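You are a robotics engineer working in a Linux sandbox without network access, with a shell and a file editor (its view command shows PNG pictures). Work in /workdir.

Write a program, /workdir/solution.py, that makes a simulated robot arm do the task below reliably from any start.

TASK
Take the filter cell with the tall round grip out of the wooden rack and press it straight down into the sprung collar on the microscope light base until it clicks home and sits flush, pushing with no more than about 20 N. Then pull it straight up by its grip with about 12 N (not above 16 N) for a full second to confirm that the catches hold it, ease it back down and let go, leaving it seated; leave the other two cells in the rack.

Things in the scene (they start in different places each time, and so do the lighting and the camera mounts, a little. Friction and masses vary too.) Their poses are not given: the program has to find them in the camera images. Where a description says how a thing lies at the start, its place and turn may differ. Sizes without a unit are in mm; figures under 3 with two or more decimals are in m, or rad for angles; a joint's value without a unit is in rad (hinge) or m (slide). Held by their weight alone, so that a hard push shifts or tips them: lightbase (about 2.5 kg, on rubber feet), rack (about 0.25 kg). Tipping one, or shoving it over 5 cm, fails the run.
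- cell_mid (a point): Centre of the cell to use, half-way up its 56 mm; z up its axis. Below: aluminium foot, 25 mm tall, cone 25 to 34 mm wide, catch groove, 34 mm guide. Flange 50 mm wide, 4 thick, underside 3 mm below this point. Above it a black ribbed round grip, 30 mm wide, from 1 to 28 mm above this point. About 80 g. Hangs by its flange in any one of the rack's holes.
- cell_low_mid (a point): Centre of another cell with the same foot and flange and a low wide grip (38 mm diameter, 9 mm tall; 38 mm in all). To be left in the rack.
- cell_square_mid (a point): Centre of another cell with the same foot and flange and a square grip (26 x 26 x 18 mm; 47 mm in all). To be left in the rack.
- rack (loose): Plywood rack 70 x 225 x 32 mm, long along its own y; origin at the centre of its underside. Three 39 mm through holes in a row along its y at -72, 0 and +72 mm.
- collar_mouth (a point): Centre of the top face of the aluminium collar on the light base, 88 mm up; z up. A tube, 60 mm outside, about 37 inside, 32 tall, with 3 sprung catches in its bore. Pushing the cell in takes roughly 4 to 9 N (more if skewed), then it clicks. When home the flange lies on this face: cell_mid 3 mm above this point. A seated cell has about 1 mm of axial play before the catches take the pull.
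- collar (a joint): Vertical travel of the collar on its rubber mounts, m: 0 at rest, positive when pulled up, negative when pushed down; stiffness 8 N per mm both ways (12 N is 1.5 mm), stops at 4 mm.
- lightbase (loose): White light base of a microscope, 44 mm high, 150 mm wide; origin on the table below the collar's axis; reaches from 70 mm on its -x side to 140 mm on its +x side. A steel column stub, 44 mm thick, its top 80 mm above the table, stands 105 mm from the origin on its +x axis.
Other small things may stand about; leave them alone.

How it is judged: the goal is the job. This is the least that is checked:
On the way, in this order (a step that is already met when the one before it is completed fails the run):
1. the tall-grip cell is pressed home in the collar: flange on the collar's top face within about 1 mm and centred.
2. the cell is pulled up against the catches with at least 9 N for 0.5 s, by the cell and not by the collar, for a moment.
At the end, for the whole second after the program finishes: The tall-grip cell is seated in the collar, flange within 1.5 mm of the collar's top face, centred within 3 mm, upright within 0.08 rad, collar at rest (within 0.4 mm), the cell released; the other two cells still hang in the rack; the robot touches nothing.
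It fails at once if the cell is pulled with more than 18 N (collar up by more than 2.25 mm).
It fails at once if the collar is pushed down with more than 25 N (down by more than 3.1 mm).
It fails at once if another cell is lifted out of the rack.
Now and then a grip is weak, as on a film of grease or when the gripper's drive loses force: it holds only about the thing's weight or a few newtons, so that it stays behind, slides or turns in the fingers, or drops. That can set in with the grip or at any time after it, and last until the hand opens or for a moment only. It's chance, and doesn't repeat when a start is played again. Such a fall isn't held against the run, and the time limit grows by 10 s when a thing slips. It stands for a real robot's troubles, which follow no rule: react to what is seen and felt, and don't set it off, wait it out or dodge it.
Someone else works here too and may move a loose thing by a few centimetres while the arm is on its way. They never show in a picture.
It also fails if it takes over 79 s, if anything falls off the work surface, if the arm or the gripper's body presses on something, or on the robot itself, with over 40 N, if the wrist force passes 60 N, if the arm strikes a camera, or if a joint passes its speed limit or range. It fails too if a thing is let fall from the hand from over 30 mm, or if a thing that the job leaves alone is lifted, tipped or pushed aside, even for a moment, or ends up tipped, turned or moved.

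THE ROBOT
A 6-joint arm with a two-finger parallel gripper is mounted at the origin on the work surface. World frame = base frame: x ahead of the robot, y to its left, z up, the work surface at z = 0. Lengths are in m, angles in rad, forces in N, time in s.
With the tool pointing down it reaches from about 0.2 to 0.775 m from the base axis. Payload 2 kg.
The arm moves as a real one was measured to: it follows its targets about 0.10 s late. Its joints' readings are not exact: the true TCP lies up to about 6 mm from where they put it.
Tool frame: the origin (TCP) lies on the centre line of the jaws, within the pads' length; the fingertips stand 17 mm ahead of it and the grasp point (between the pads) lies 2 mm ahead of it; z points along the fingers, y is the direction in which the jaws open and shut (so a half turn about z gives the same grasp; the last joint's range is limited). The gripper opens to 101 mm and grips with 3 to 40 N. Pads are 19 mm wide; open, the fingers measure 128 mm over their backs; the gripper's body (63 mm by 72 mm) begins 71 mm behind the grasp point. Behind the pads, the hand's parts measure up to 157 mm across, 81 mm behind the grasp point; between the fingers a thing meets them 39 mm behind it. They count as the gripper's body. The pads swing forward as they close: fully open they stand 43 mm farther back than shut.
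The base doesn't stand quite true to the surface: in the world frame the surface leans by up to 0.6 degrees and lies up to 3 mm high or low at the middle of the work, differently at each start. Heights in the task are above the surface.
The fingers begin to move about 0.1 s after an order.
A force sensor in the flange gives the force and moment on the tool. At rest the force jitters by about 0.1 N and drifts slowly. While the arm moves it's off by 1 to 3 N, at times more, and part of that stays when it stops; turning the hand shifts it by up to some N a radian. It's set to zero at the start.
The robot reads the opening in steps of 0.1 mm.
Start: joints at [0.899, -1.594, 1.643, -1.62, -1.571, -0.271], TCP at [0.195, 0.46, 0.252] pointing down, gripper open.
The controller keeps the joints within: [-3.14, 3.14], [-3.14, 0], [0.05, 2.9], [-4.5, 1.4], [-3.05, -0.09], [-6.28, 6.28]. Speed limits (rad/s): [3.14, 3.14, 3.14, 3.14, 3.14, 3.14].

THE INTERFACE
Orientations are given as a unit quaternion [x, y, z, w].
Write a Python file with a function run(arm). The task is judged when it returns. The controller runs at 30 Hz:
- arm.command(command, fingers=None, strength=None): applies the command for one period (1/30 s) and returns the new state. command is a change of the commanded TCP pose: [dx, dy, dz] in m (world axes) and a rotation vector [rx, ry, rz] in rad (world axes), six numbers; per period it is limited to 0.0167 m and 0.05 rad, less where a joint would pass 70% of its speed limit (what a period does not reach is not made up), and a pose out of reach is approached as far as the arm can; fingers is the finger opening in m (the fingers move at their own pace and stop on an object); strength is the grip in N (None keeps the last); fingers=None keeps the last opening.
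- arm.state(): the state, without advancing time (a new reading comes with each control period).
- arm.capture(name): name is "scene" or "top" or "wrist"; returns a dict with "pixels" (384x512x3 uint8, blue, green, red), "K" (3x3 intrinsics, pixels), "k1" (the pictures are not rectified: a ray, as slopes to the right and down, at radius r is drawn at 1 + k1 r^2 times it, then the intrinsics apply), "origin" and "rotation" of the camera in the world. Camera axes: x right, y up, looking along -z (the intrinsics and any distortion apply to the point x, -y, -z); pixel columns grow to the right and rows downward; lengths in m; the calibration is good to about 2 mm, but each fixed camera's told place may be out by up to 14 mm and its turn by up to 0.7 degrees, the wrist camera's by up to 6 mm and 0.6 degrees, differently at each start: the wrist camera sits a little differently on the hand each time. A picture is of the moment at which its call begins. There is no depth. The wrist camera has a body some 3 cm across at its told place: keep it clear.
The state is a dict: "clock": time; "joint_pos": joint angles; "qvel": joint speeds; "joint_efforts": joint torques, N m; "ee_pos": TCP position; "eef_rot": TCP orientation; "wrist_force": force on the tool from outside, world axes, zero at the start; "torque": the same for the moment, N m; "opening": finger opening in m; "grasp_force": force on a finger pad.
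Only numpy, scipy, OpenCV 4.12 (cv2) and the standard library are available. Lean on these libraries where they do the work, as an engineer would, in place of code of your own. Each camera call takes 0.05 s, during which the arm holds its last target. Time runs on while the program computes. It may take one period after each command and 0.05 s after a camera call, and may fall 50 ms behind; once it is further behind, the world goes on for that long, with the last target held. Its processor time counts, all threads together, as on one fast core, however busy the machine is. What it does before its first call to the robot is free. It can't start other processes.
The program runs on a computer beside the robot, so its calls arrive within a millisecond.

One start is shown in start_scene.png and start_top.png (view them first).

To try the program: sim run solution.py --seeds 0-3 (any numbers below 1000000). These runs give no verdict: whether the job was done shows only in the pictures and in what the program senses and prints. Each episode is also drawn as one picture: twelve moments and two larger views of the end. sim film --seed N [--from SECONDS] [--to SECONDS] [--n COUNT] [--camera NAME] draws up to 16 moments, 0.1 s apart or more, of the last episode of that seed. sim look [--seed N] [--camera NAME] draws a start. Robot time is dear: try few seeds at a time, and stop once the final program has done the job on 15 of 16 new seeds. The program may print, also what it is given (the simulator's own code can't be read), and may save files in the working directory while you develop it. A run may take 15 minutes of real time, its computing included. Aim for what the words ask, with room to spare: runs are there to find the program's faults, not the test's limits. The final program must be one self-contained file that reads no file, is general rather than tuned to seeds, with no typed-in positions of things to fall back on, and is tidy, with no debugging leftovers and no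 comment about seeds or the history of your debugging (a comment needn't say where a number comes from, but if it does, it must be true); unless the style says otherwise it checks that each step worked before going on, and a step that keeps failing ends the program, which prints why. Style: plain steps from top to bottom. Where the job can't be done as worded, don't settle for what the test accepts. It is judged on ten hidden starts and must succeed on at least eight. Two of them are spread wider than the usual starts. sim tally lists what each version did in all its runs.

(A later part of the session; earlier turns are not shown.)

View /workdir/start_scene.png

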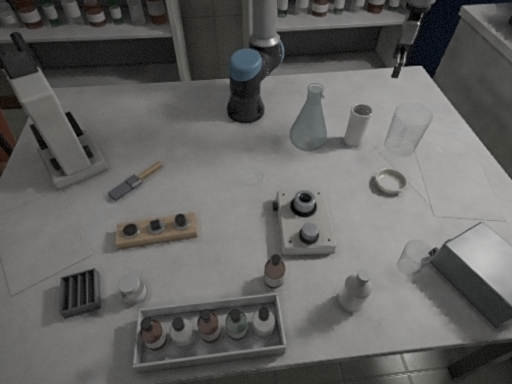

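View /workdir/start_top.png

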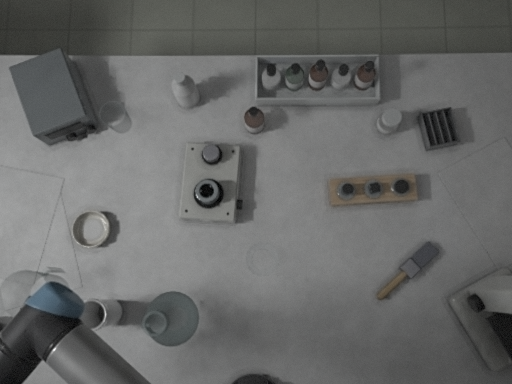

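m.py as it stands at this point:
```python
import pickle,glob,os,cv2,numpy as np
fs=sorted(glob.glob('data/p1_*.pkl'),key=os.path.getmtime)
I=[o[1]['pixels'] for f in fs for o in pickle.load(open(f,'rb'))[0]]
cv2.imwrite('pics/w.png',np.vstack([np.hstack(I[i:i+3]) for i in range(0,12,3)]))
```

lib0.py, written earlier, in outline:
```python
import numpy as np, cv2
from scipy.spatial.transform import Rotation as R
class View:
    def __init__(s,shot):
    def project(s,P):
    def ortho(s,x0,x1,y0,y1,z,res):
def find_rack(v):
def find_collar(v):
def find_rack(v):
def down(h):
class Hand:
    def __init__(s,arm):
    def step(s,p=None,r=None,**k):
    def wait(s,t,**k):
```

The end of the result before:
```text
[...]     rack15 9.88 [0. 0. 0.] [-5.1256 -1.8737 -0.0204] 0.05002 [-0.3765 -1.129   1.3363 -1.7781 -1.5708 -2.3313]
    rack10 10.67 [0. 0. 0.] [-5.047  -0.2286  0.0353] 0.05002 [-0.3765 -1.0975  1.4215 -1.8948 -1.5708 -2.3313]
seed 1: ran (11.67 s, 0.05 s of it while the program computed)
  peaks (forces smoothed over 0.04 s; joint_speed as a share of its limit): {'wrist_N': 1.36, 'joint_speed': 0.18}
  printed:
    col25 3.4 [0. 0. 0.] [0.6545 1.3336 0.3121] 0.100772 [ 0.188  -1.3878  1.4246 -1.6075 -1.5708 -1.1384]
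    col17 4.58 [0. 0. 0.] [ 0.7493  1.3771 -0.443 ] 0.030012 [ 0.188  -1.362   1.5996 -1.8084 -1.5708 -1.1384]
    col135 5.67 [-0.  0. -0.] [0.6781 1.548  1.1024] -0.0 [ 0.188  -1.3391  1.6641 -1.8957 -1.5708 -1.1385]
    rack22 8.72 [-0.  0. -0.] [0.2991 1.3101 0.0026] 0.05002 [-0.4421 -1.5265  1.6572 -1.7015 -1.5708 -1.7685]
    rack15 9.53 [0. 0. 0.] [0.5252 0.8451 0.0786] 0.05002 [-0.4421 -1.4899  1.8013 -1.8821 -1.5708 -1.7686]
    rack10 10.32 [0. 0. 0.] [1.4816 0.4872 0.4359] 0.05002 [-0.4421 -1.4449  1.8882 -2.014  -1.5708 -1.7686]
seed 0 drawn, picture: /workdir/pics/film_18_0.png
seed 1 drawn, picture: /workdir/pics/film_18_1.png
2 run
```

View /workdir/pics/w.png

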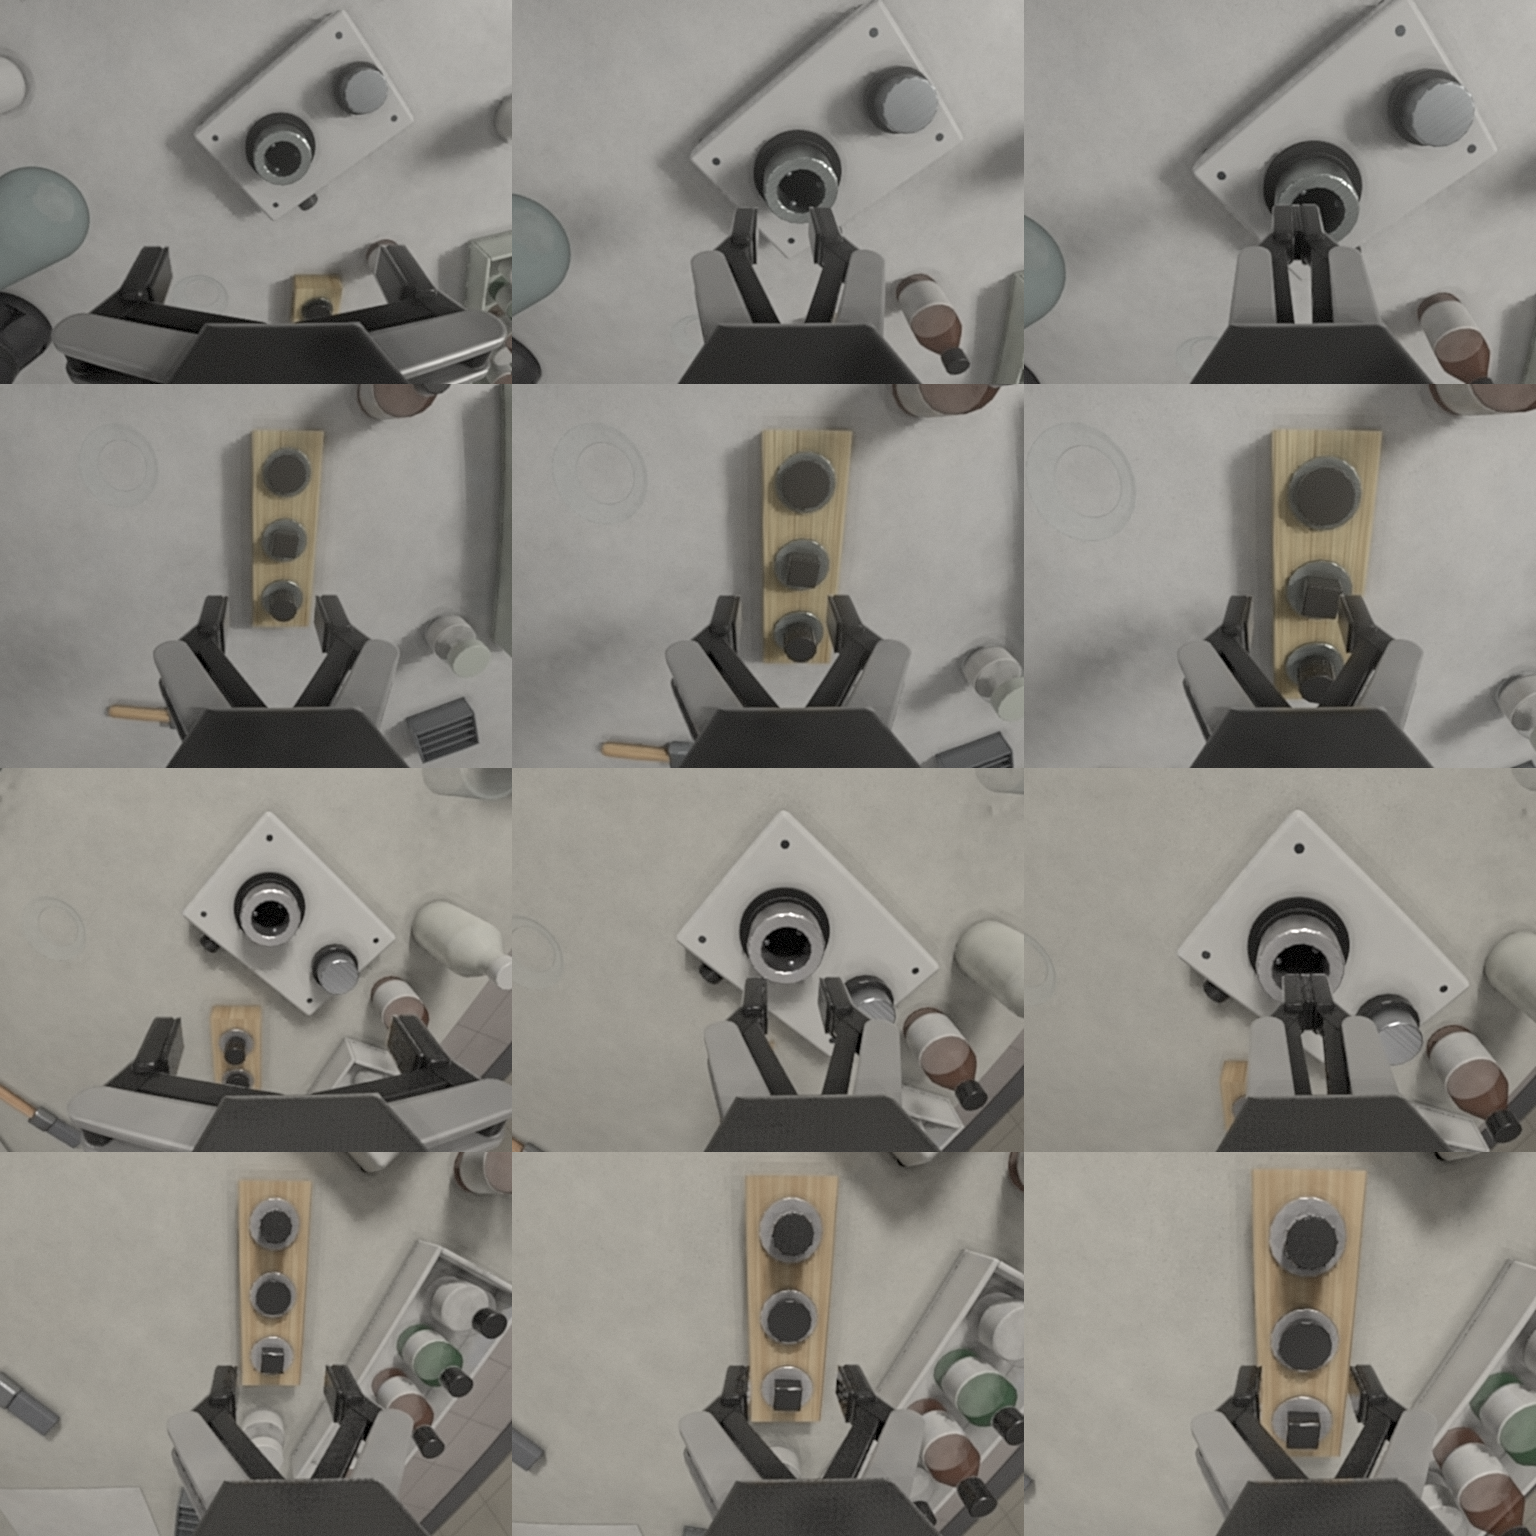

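```bash
cd /workdir; cat > m.py <<'E'
import pickle,glob,os,cv2,numpy as np
fs=sorted(glob.glob('data/p1_*.pkl'),key=os.path.getmtime)
O=[pickle.load(open(f,'rb')) for f in fs]
def z(i,k,x,y): return cv2.resize(O[i][0][k][1]['pixels'][y-64:y+64,x-64:x+64],None,fx=4,fy=4,interpolation=cv2.INTER_CUBIC)
I=[z(0,1,288,185),z(0,2,288,205),z(0,4,290,215),z(0,5,297,110),z(1,1,273,175),z(1,2,275,195),z(1,4,278,130),z(1,5,282,95)]
cv2.imwrite('pics/w.png',np.vstack([np.hstack(I[i:i+4]) for i in range(0,8,4)]))
np.set_printoptions(precision=3,suppress=True,linewidth=200)
L=np.array(O[1][1]);print(L[100:190:2][:,[0,3,6,7,8,9,10,11,12,13,14]])
E
python3 m.py; python3 -c "import matplotlib"
```

View /workdir/pics/w.png

```text
[[ 3.483  0.251  0.252 -5.349  0.322 -0.098 -0.029  0.148  0.003  0.101  0.   ]
 [ 3.55   0.251  0.251 -5.141 -0.941 -1.015 -0.03   0.164 -0.006  0.101  0.   ]
 [ 3.617  0.25   0.251 -5.445 -1.617 -1.594 -0.094  0.142  0.005  0.101  0.   ]
 [ 3.683  0.25   0.251 -5.148 -0.46  -0.177 -0.05   0.141  0.005  0.101  0.   ]
 [ 3.75   0.25   0.25  -5.278 -0.39  -1.334 -0.056  0.17  -0.006  0.101  0.   ]
 [ 3.817  0.25   0.25  -4.378 -1.16  -0.138 -0.065  0.121  0.001  0.101  0.   ]
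 [ 3.883  0.25   0.25  -5.213 -1.311 -0.195 -0.056  0.167 -0.006  0.101  0.   ]
 [ 3.95   0.25   0.25  -5.643 -0.755 -0.191 -0.052  0.191  0.005  0.101  0.   ]
 [ 4.017  0.25   0.25  -6.041 -0.579 -0.174 -0.032  0.195 -0.011  0.101  0.   ]
 [ 4.083  0.25   0.25  -5.874 -0.713 -0.129 -0.022  0.174 -0.005  0.101  0.   ]
 [ 4.2    0.249  0.25  -5.753 -0.54   0.216 -0.029  0.182  0.005  0.101  0.   ]
 [ 4.267  0.243  0.249 -5.187 -1.176  0.769 -0.012  0.178  0.009  0.101  0.   ]
 [ 4.333  0.232  0.245 -6.121 -0.724  0.792 -0.045  0.18  -0.012  0.097  0.   ]
 [ 4.4    0.218  0.236 -6.157 -0.531  0.794 -0.043  0.167  0.011  0.092  0.   ]
 [ 4.467  0.202  0.223 -5.078 -0.008  0.144 -0.034  0.161 -0.013  0.085  0.   ]
 [ 4.533  0.188  0.208 -4.731  0.177 -0.657 -0.044  0.167 -0.003  0.076  0.   ]
 [ 4.6    0.177  0.193 -4.764 -0.276 -0.568 -0.03   0.175 -0.007  0.067  0.   ]
 [ 4.667  0.171  0.181 -5.378 -1.341 -2.167 -0.023  0.169 -0.011  0.056  0.   ]
 [ 4.733  0.17   0.174 -4.933 -1.19  -1.04  -0.032  0.187 -0.     0.044  0.   ]
 [ 4.8    0.17   0.171 -5.475 -0.834 -1.307 -0.034  0.164 -0.025  0.034  0.   ]
 [ 4.867  0.17   0.17  -5.478 -1.153 -0.296 -0.065  0.177  0.003  0.03   0.   ]
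 [ 4.933  0.17   0.17  -5.284 -0.617 -0.417 -0.031  0.181 -0.003  0.03   0.   ]
 [ 5.     0.17   0.17  -5.579 -0.772 -0.324 -0.051  0.182  0.007  0.03   0.   ]
 [ 5.067  0.17   0.17  -5.546 -0.972 -0.452 -0.053  0.174 -0.014  0.03   0.   ]
 [ 5.133  0.17   0.17  -5.626 -1.014 -0.388 -0.043  0.178 -0.003  0.03   0.   ]
 [ 5.2    0.17   0.17  -5.679 -0.833 -0.686 -0.06   0.172 -0.011  0.03   0.   ]
 [ 5.267  0.17   0.17  -5.311 -0.947 -0.334 -0.059  0.189  0.009  0.03   0.   ]
 [ 5.383  0.169  0.17  -5.222 -0.777 -0.197 -0.035  0.172 -0.002  0.03   0.   ]
 [ 5.45   0.166  0.169 -5.562 -1.137  0.574 -0.053  0.164  0.011  0.03   0.   ]
 [ 5.517  0.159  0.167 -5.626 -1.778  1.078 -0.05   0.137  0.006  0.023  0.   ]
 [ 5.583  0.15   0.161 -5.836 -0.916  0.665 -0.034  0.177  0.013  0.014  0.   ]
 [ 5.65   0.143  0.153 -5.978 -0.879  0.604 -0.048  0.172  0.015  0.006  0.   ]
 [ 5.717  0.137  0.146 -4.222 -1.666 -0.189 -0.048  0.134  0.003  0.     0.   ]
 [ 5.783  0.135  0.139 -5.113 -1.267 -0.465 -0.035  0.17  -0.005  0.     0.   ]
 [ 5.85   0.135  0.136 -4.98  -0.377 -1.024 -0.025  0.166 -0.003 -0.     0.   ]
 [ 5.917  0.135  0.135 -4.608 -0.973 -0.204 -0.056  0.17   0.014 -0.     0.   ]
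 [ 5.983  0.135  0.135 -5.084 -0.897 -0.032 -0.058  0.166  0.002 -0.     0.   ]
 [ 6.05   0.135  0.135 -5.013 -0.965 -0.036 -0.054  0.162  0.011 -0.     0.   ]
 [ 6.117  0.135  0.135 -4.903 -0.756 -0.336 -0.019  0.172 -0.01  -0.     0.   ]
 [ 6.183  0.135  0.135 -4.982 -0.774 -0.186 -0.037  0.166 -0.014 -0.     0.   ]
 [ 6.25   0.135  0.135 -4.953 -0.668 -0.19  -0.032  0.156  0.003 -0.     0.   ]
 [ 6.317  0.135  0.135 -4.76  -0.859 -0.401 -0.037  0.154  0.019 -0.     0.   ]
 [ 6.383  0.135  0.135 -4.92  -0.679 -0.348 -0.038  0.151  0.    -0.     0.   ]
 [ 6.5    0.138  0.135 -5.052 -0.7   -0.666 -0.049  0.165  0.005 -0.     0.   ]
 [ 6.567  0.146  0.137 -5.882 -1.357 -1.979 -0.021  0.17   0.007  0.003  0.   ]]
Traceback (most recent call last):
  File "<string>", line 1, in <module>
    import matplotlib
ModuleNotFoundError: No module named 'matplotlib'
```

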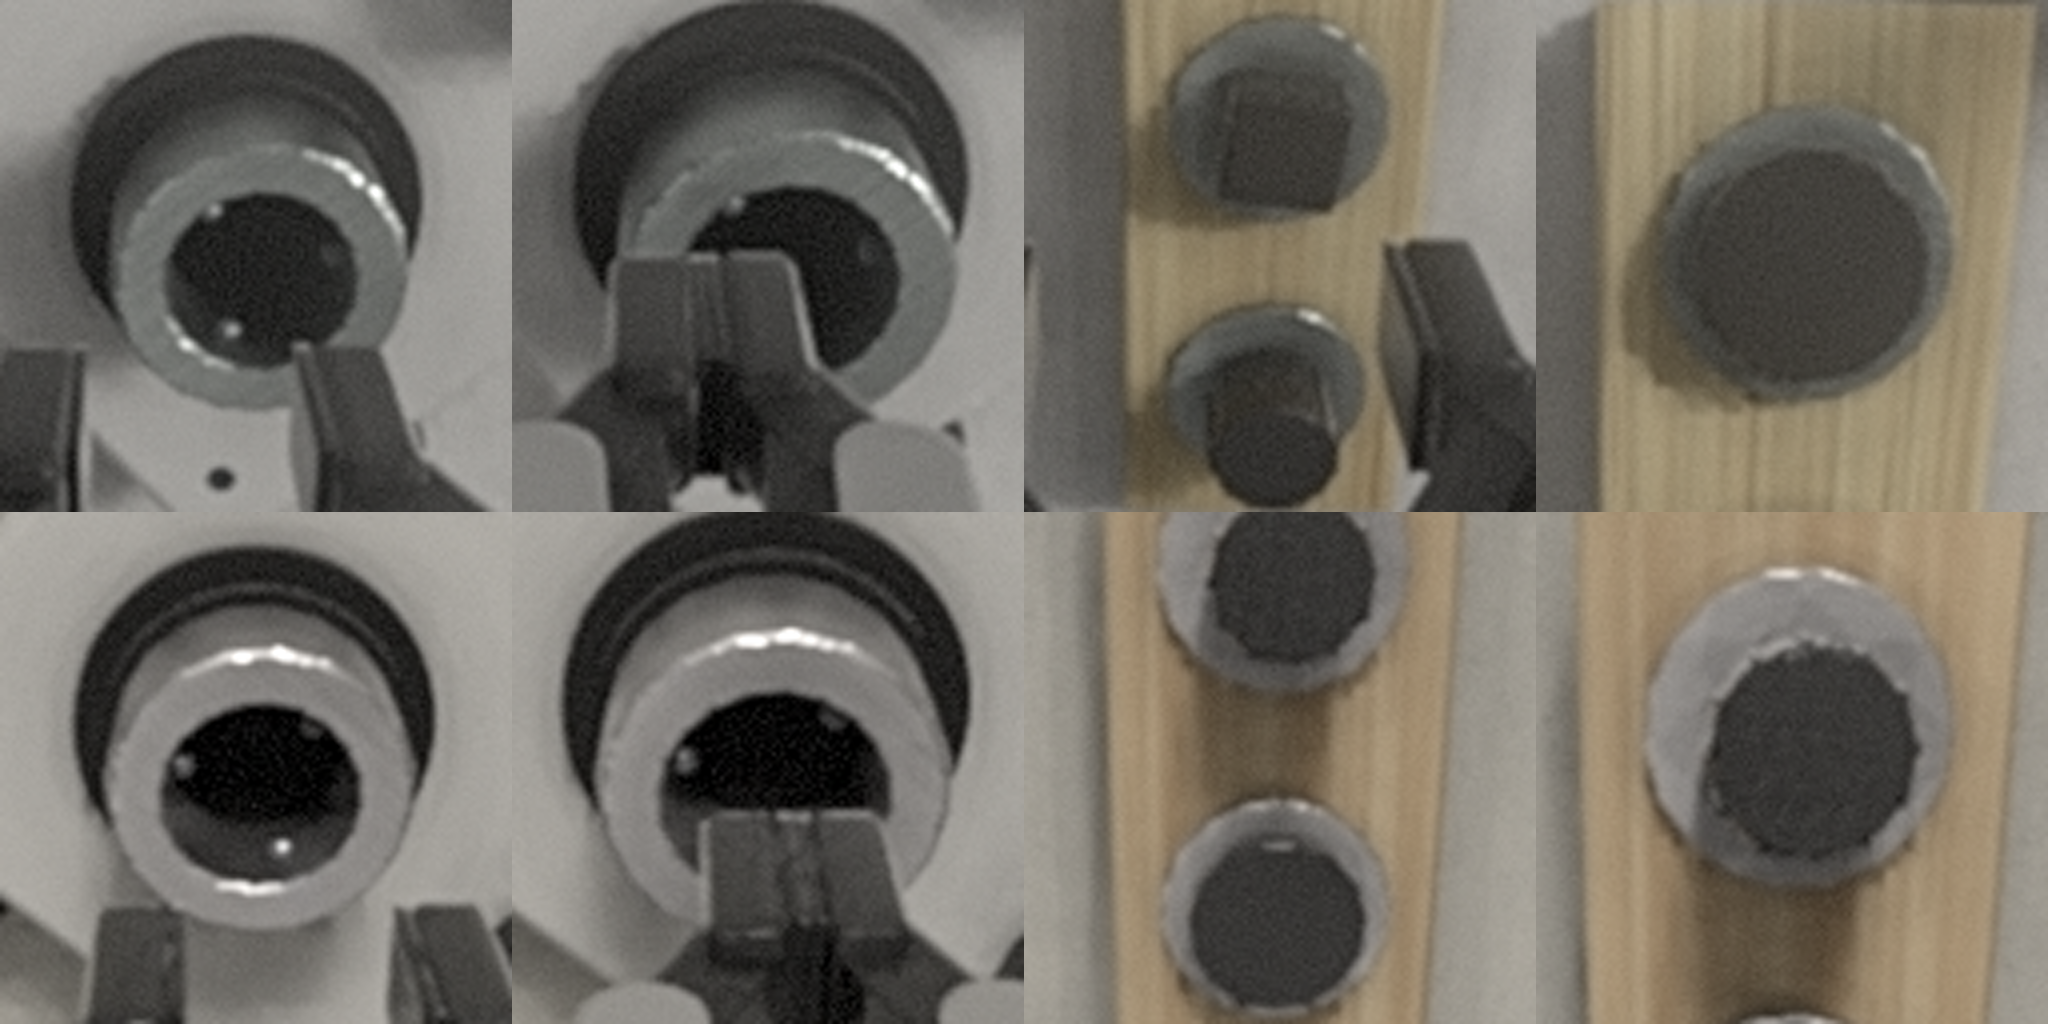

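```bash
cd /workdir; cat lib0.py > probe2.py; cat >> probe2.py <<'E'
import pickle,hashlib
def run(arm):
    top=arm.capture('top');v=View(top);_,rc,a=find_rack(v);col=find_collar(v)[0]
    h=Hand(arm);out=[]
    def snap(n):
        out.append((n,arm.capture('wrist'),h.s))
    h.move(h.p+[0,0,.04],settle=.5,fingers=.055);snap('up')
    def look(t,z,back,hd,tilt=0):
        r=down(hd)*R.from_euler('y',tilt)
        h.move(np.r_[t[:2],z]-r.apply([back,0,0]),r,settle=.4)
    look(col,.22,0,a);snap('col')
    look(col,.16,.03,a);snap('col')
    look(col,.16,.03,a-1.5);snap('col')
    look(col,.16,.03,a-3);snap('col')
    look(col,.17,.03,a-1.5,.4);snap('col')
    look(col,.17,.03,a,-.4);snap('col')
    look(rc,.2,0.0,a);snap('rack')
    for k in (-1,0,1):
        look(rc+k*.072*np.array([np.cos(a),np.sin(a),0]),.11,0,a);snap('cell')
    pickle.dump((out,h.log),open('/workdir/data/p2_%s.pkl'%hashlib.md5(top['pixels'].tobytes()).hexdigest()[:6],'wb'))
E
sim run probe2.py --seeds 6-7; sim run probe2.py --seeds 13
cat > m.py <<'E'
import pickle,glob,os,cv2,numpy as np
fs=sorted(glob.glob('data/p2_*.pkl'))
O=[pickle.load(open(f,'rb'))[0] for f in fs]
cv2.imwrite('pics/w.png',np.vstack([np.hstack([cv2.resize(o[k][1]['pixels'][180:280,190:380],None,fx=4,fy=4,interpolation=cv2.INTER_CUBIC) for k in (0,7)]) for o in O]))
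cv2.imwrite('pics/w2.png',np.vstack([np.hstack([o[k][1]['pixels'] for k in (2,7,8,10)]) for o in O]))
E
python3 m.py
```

View /workdir/pics/w.png

View /workdir/pics/w2.png

```text
seed 6: ran (22.1 s, 0.07 s of it while the program computed)
  peaks (forces smoothed over 0.04 s; joint_speed as a share of its limit): {'wrist_N': 1.45, 'joint_speed': 0.39}
seed 7: ran (21.67 s, 0.07 s of it while the program computed)
  peaks (forces smoothed over 0.04 s; joint_speed as a share of its limit): {'wrist_N': 1.45, 'joint_speed': 0.41}
seed 6 drawn, picture: /workdir/pics/film_20_6.png
seed 7 drawn, picture: /workdir/pics/film_20_7.png
2 run
seed 13: ran (23.19 s, 0.06 s of it while the program computed)
  peaks (forces smoothed over 0.04 s; joint_speed as a share of its limit): {'wrist_N': 1.47, 'joint_speed': 0.39}; upsets: ['lightbase was moved 32 mm at 2.9 s']
seed 13 drawn, picture: /workdir/pics/film_21_13.png
1 run
```

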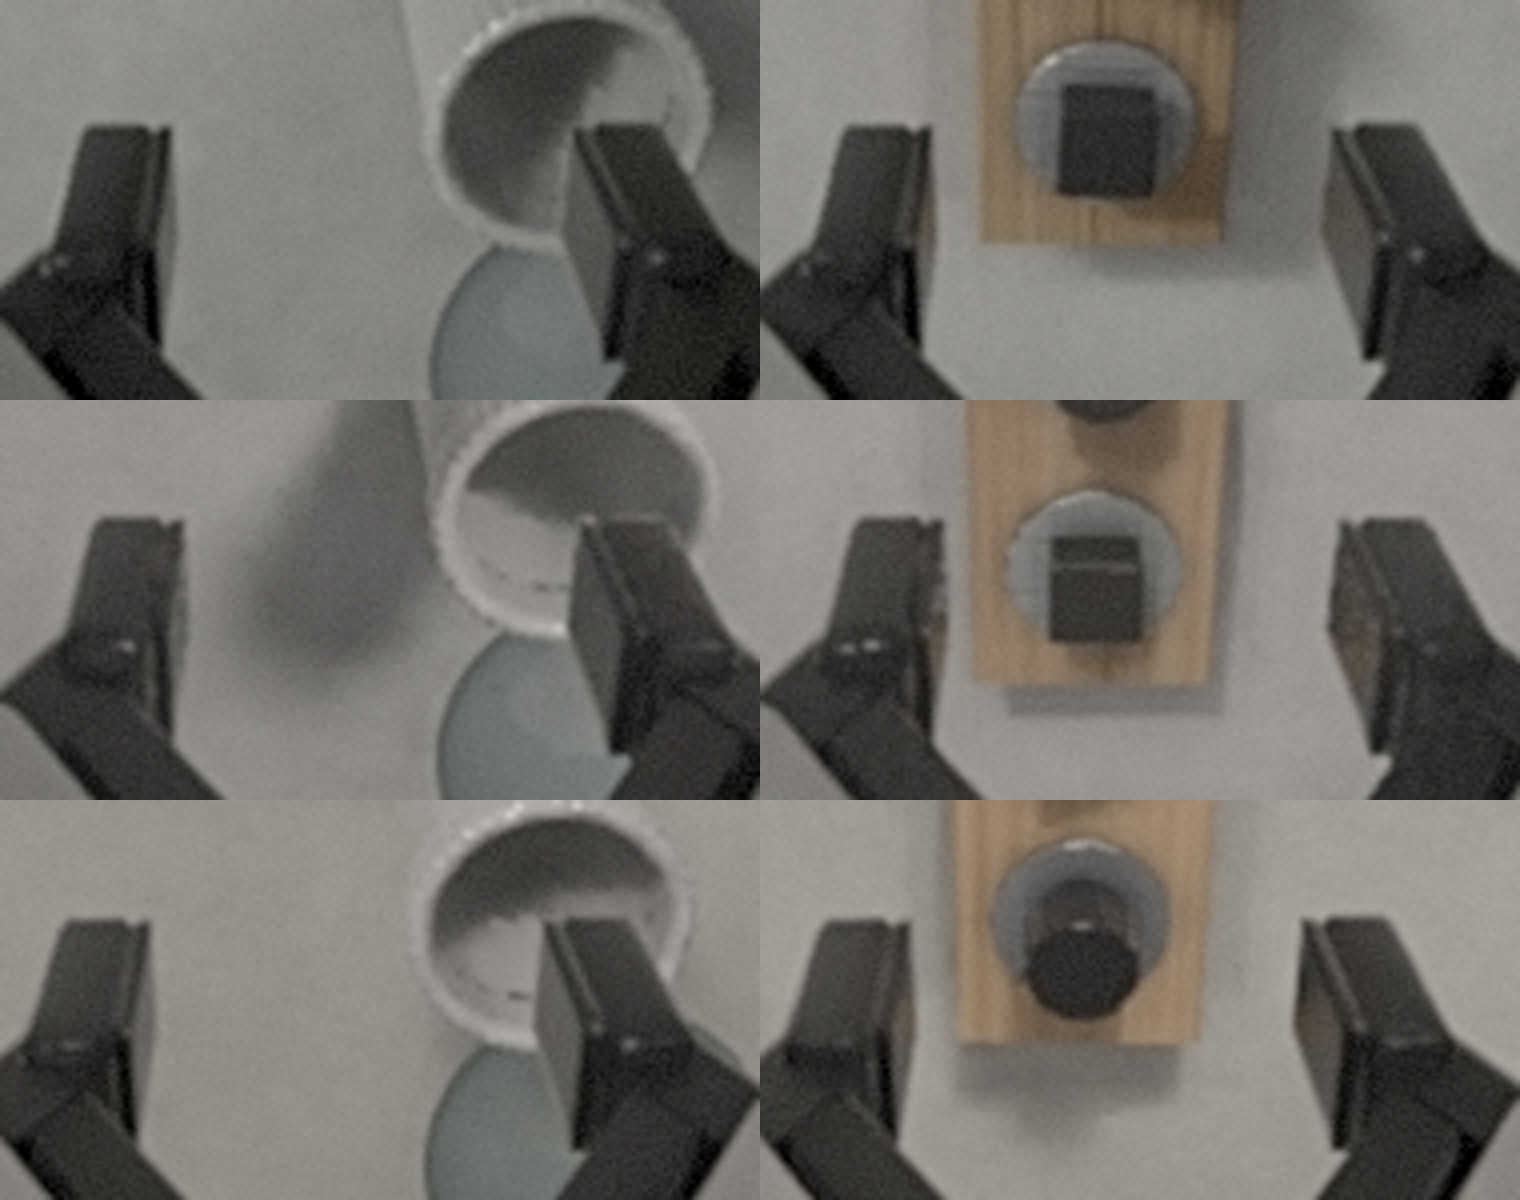

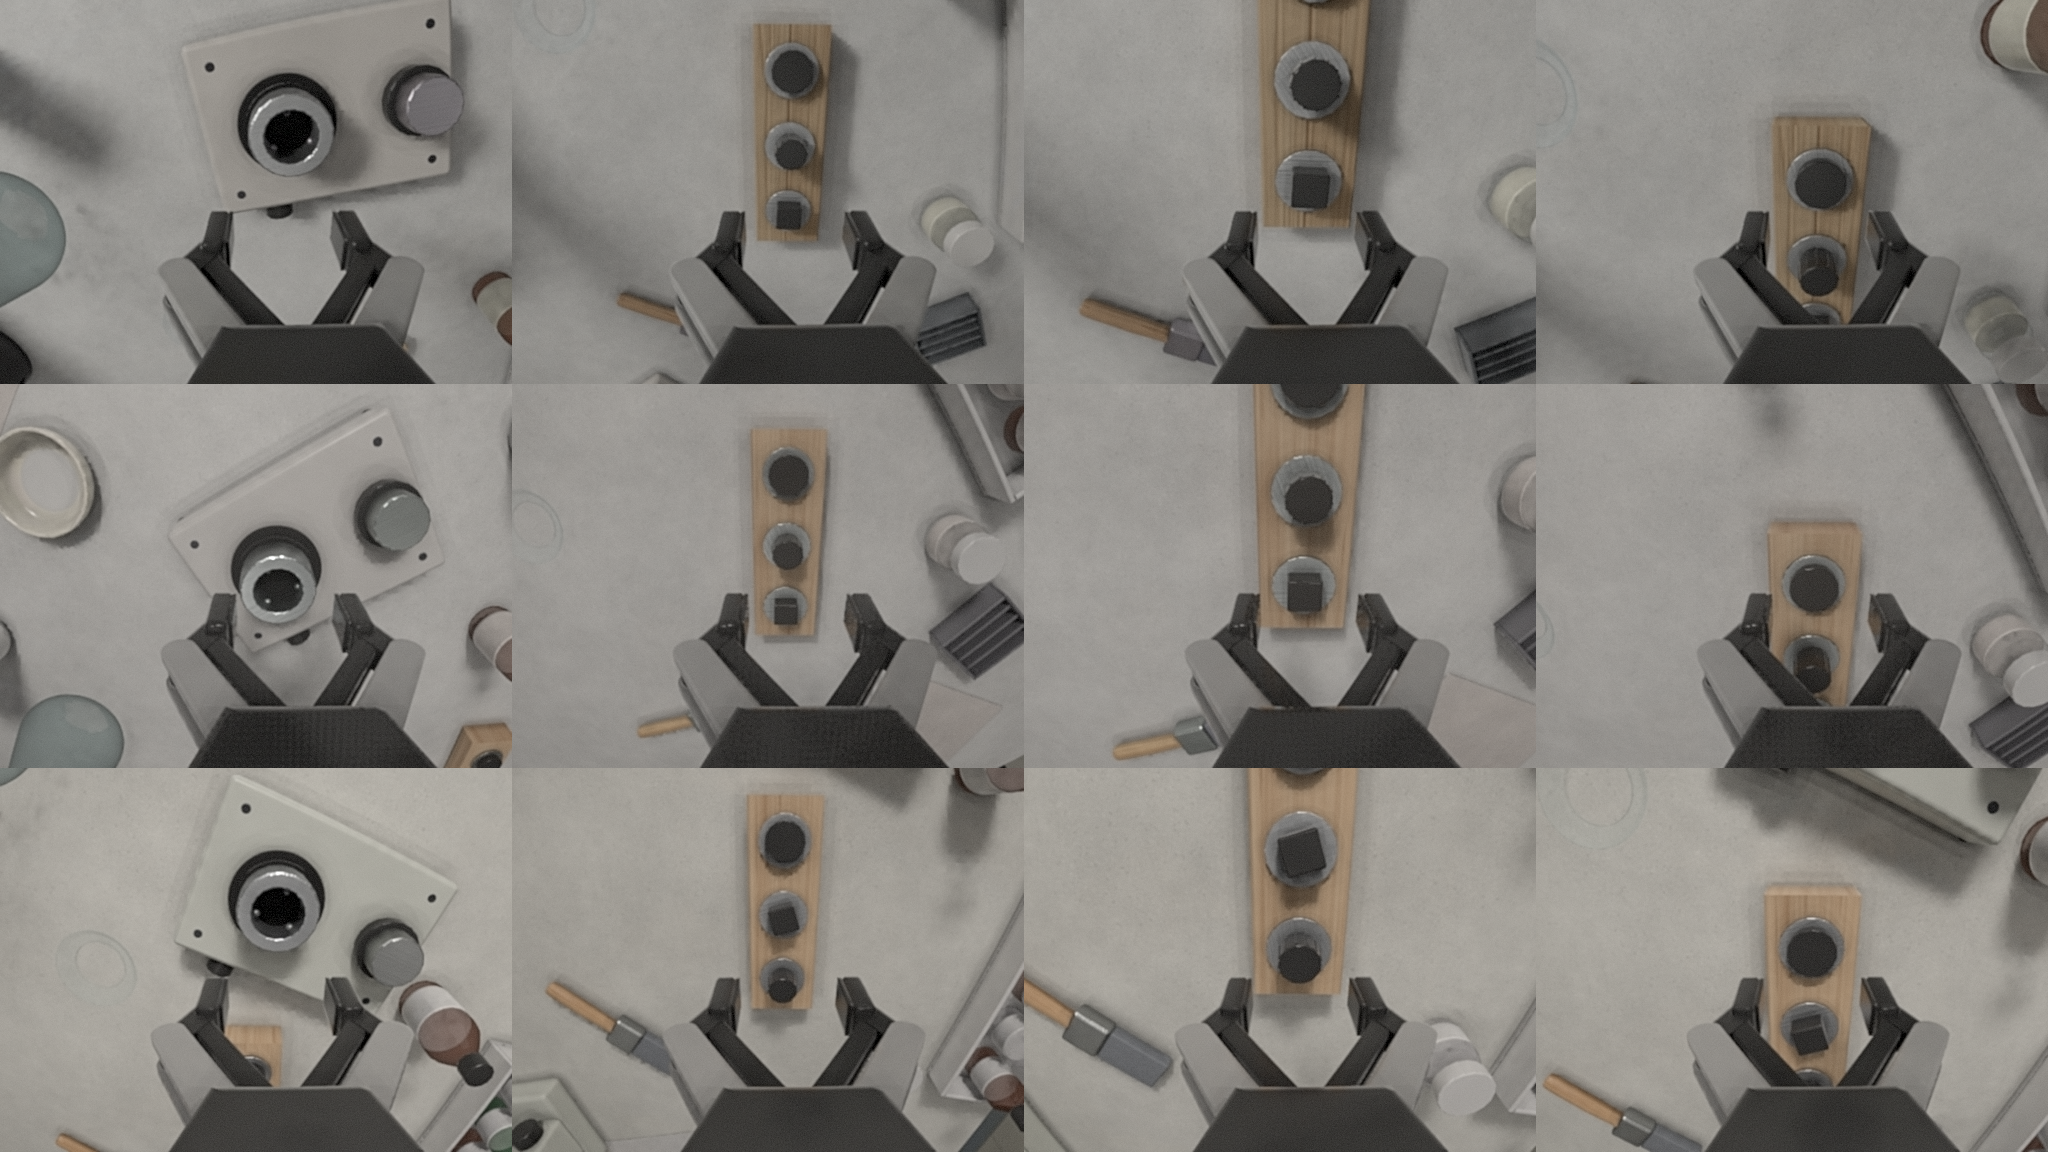

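```bash
cd /workdir; cat > ba.py <<'E'
import pickle,glob
from lib0 import *
from scipy.optimize import least_squares
from scipy.ndimage import map_coordinates,gaussian_filter1d
np.set_printoptions(precision=2,suppress=True,linewidth=200)
def circ(r,z=0,n=60):
    a=np.arange(n)*2*np.pi/n;return np.c_[r*np.cos(a),r*np.sin(a),np.full(n,z)]
def search(g,p,n,reach):
    t=np.arange(-reach,reach+.01,.25);q=p[:,None]+t[None,:,None]*n[:,None]
    pr=map_coordinates(g,[q[...,1],q[...,0]],order=3,mode='nearest');d=gaussian_filter1d(pr,3,axis=1,order=1,mode='nearest')
    k=d.argmax(1);return p+t[k,None]*n,d.max(1)
def edges(v,c,r,reach=4):
    p=v.project(c+circ(r));t=np.roll(p,1,0)-np.roll(p,-1,0);n=np.c_[t[:,1],-t[:,0]];n/=np.linalg.norm(n,axis=1)[:,None]
    n*=np.sign(((p-p.mean(0))*n).sum(1))[:,None]
    return search(v.img.mean(2),p,n,reach)[0],n
def fitc(v,c,r=.0185):
    for reach in (6,3,2):
        q,n=edges(v,c,r,reach)
        c=least_squares(lambda c:((v.project(c+circ(r))-q)*n).sum(1),c,loss='cauchy',f_scale=.4,x_scale=.001).x
    return c,q,n
def fc(v):
    res=.002
    im,P=v.ortho(.3,.8,-.1,.45,.088,res)
    g=cv2.cvtColor(im,cv2.COLOR_BGR2GRAY).astype(np.float32)
    r=np.hypot(*np.mgrid[-15:16,-15:16])*res
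    T=cv2.GaussianBlur((r>.0185).astype(np.float32),(0,0),1)
    s=np.nan_to_num(cv2.matchTemplate(g,T,cv2.TM_CCOEFF,mask=(r<.028).astype(np.float32)))
    i,j=np.unravel_index(s.argmax(),s.shape);return P[i+15,j+15]
def remount(o,x):
    v=View(o[1]);Rt=R.from_quat(o[2]['eef_rot']).as_matrix()
    v.o=v.o+Rt@x[:3];v.R=Rt@R.from_rotvec(x[3:6]).as_matrix()@Rt.T@v.R;return v
if __name__=='__main__':
  res={}
  for f in sorted(glob.glob('data/p2_*.pkl')):
    O=pickle.load(open(f,'rb'))[0];obs=[]
    for o in O[1:7]:
        v=View(o[1]);c,q,n=fitc(v,fc(v));print(c*1e3);obs.append((o,q,n,c))
    def rs(x):
        out=[]
        for o,q,n,c in obs:
            v=remount(o,x);out.append(((v.project(c+circ(.0185)*x[9]/.0185+(x[6:9]-c))-q)*n).sum(1))
        return np.concatenate(out)
    s=least_squares(rs,np.r_[np.zeros(6),obs[1][3],.0185],loss='soft_l1',f_scale=.5,x_scale=.001)
    print(f,s.x*1e3,np.median(abs(s.fun)));res[f]=s.x
    for o in O[1:7]:
        v=remount(o,s.x);print('   ',(fitc(v,s.x[6:9],s.x[9])[0]-s.x[6:9])*1e3)
  pickle.dump(res,open('data/mounts.pkl','wb'))
E
python3 ba.py
```

```text
[525.63 248.02 105.15]
[525.63 247.7  105.26]
[524.21 245.46 105.31]
[521.43 246.73 105.23]
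[520.7  246.33 105.74]
[526.58 251.83 104.73]
data/p2_575225.pkl [ -1.19  -1.38  13.86   1.65  -7.62  -3.1  523.26 247.42  97.8   18.02] 0.24027830009226414
    [0.12 0.36 1.47]
    [ 0.01 -0.3  -0.19]
    [-0.    0.02 -0.22]
    [-0.12  0.08 -0.24]
    [0.08 0.15 0.58]
    [-0.    0.26  0.41]
[579.45 248.78 102.5 ]
[578.93 248.45 102.68]
[574.19 244.98 102.79]
[570.37 249.58 103.69]
[571.18 247.28 102.21]
[581.07 251.12 101.37]
data/p2_e5d161.pkl [  1.    -3.98   7.83   1.54  -9.53  -3.83 574.43 248.65  92.52  18.77] 0.26957306111952783
    [ 0.01 -0.3  -0.16]
    [0.12 0.19 0.67]
    [ 0.39 -0.07  0.79]
    [-0.07 -0.02  0.38]
    [ 0.01  0.15 -0.4 ]
    [0.09 0.38 0.66]
[490.47 107.75 100.91]
[490.09 107.77 101.1 ]
[491.01 109.13 100.93]
[492.59 108.62 101.59]
[488.7  108.1  101.64]
[489.74 110.56 100.77]
data/p2_efba54.pkl [ -0.36   1.87  10.75   1.19  -5.12   3.73 491.38 108.08  95.89  18.09] 0.26733973512308284
    [-0.1   0.18  0.81]
    [-0.25 -0.09 -0.35]
    [-0.06 -0.07 -0.26]
    [0.09 0.08 0.34]
    [ 0.08 -0.18  0.84]
    [ 0.27 -0.12 -0.31]
```

```bash
cd /workdir; sed -i 's/search(v.img.mean(2),p,n,reach)/search((v.img.mean(2)\/255)**GAM,p,n,reach)/; s/def fitc(v,c,r=.0185)/def fitc(v,c,r=.0197)/; s/^np.set_print/import sys;GAM=float(sys.argv[1]) if len(sys.argv)>1 else 2.2\nnp.set_print/' ba.py; python3 ba.py 2.2; python3 ba.py 1 | grep data; cat > m.py <<'E'
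from ba import *
I=[]
for f in sorted(glob.glob('data/p2_*.pkl')):
    O=pickle.load(open(f,'rb'))[0];row=[]
    for o in O[2:4]:
        v=View(o[1]);c,q,n=fitc(v,fc(v));m=v.project(c).astype(int)
        im=cv2.resize(v.img[m[1]-70:m[1]+60,m[0]-65:m[0]+65],None,fx=5,fy=5,interpolation=cv2.INTER_CUBIC)
        for r,z in((.0197,0),(.03,0),(.04,-.044),(.04,-.038)):
            for p in v.project(c+circ(r,z)):cv2.circle(im,tuple(((p-m+[65.5,70.5])*5-.5).round().astype(int)),1,(0,0,255),-1)
        row.append(im)
    I.append(np.vstack(row))
cv2.imwrite('pics/w.png',np.hstack(I))
E
python3 m.py
```

View /workdir/pics/w.png

```text
[525.55 244.6   94.43]
[525.92 244.98  95.34]
[521.81 245.66  96.  ]
[521.46 249.77  95.65]
[520.89 246.04  94.76]
[526.26 246.53  95.66]
data/p2_575225.pkl [ -0.62  -2.01  10.32   0.49  -3.5   -4.6  523.4  247.59  96.09  18.78] 0.23092616933758356
    [0.11 0.43 1.66]
    [ 0.06 -0.37 -0.35]
    [0.08 0.02 0.14]
    [-0.14  0.03 -0.14]
    [0.07 0.13 0.25]
    [-0.04 -0.04 -0.15]
[576.34 243.89  91.12]
[576.19 243.9   92.38]
[569.93 244.17  92.74]
[569.73 250.8   92.72]
[569.38 244.9   91.09]
[576.44 243.96  91.48]
data/p2_e5d161.pkl [  2.26  -4.42   5.25   0.9   -9.85  -4.29 573.9  247.95  91.09  19.41] 0.24562337087522718
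    [0.31 0.16 0.94]
    [0.22 0.41 1.21]
    [ 0.2  -0.17  0.42]
    [-0.09  0.04  0.06]
    [ 0.06  0.08 -0.29]
    [-0.32 -0.22 -0.26]
[491.83 104.35  90.12]
[491.33 105.12  90.93]
[488.72 107.92  91.49]
[491.42 110.9   92.91]
[488.95 107.82  90.75]
[491.79 105.12  91.14]
data/p2_efba54.pkl [ -0.17   1.88   9.14   2.11  -3.35   1.85 491.39 108.16  95.16  18.62] 0.27469375723229433
    [-0.23  0.39  1.63]
    [-0.18 -0.19 -0.75]
    [ 0.08 -0.08  0.08]
    [ 0.17 -0.05  0.95]
    [ 0.06 -0.16  0.63]
    [ 0.32 -0.39 -0.77]
data/p2_575225.pkl [ -1.17  -1.43  13.66   1.43  -7.32  -2.89 523.28 247.42  97.71  18.04] 0.2297002297429527
data/p2_e5d161.pkl [  0.93  -3.96   8.02   1.47  -9.52  -3.65 574.47 248.7   92.61  18.75] 0.2619495722269789
data/p2_efba54.pkl [ -0.32   1.92  10.65   1.61  -5.15   3.19 491.38 108.08  95.84  18.1 ] 0.27042643169233893
```

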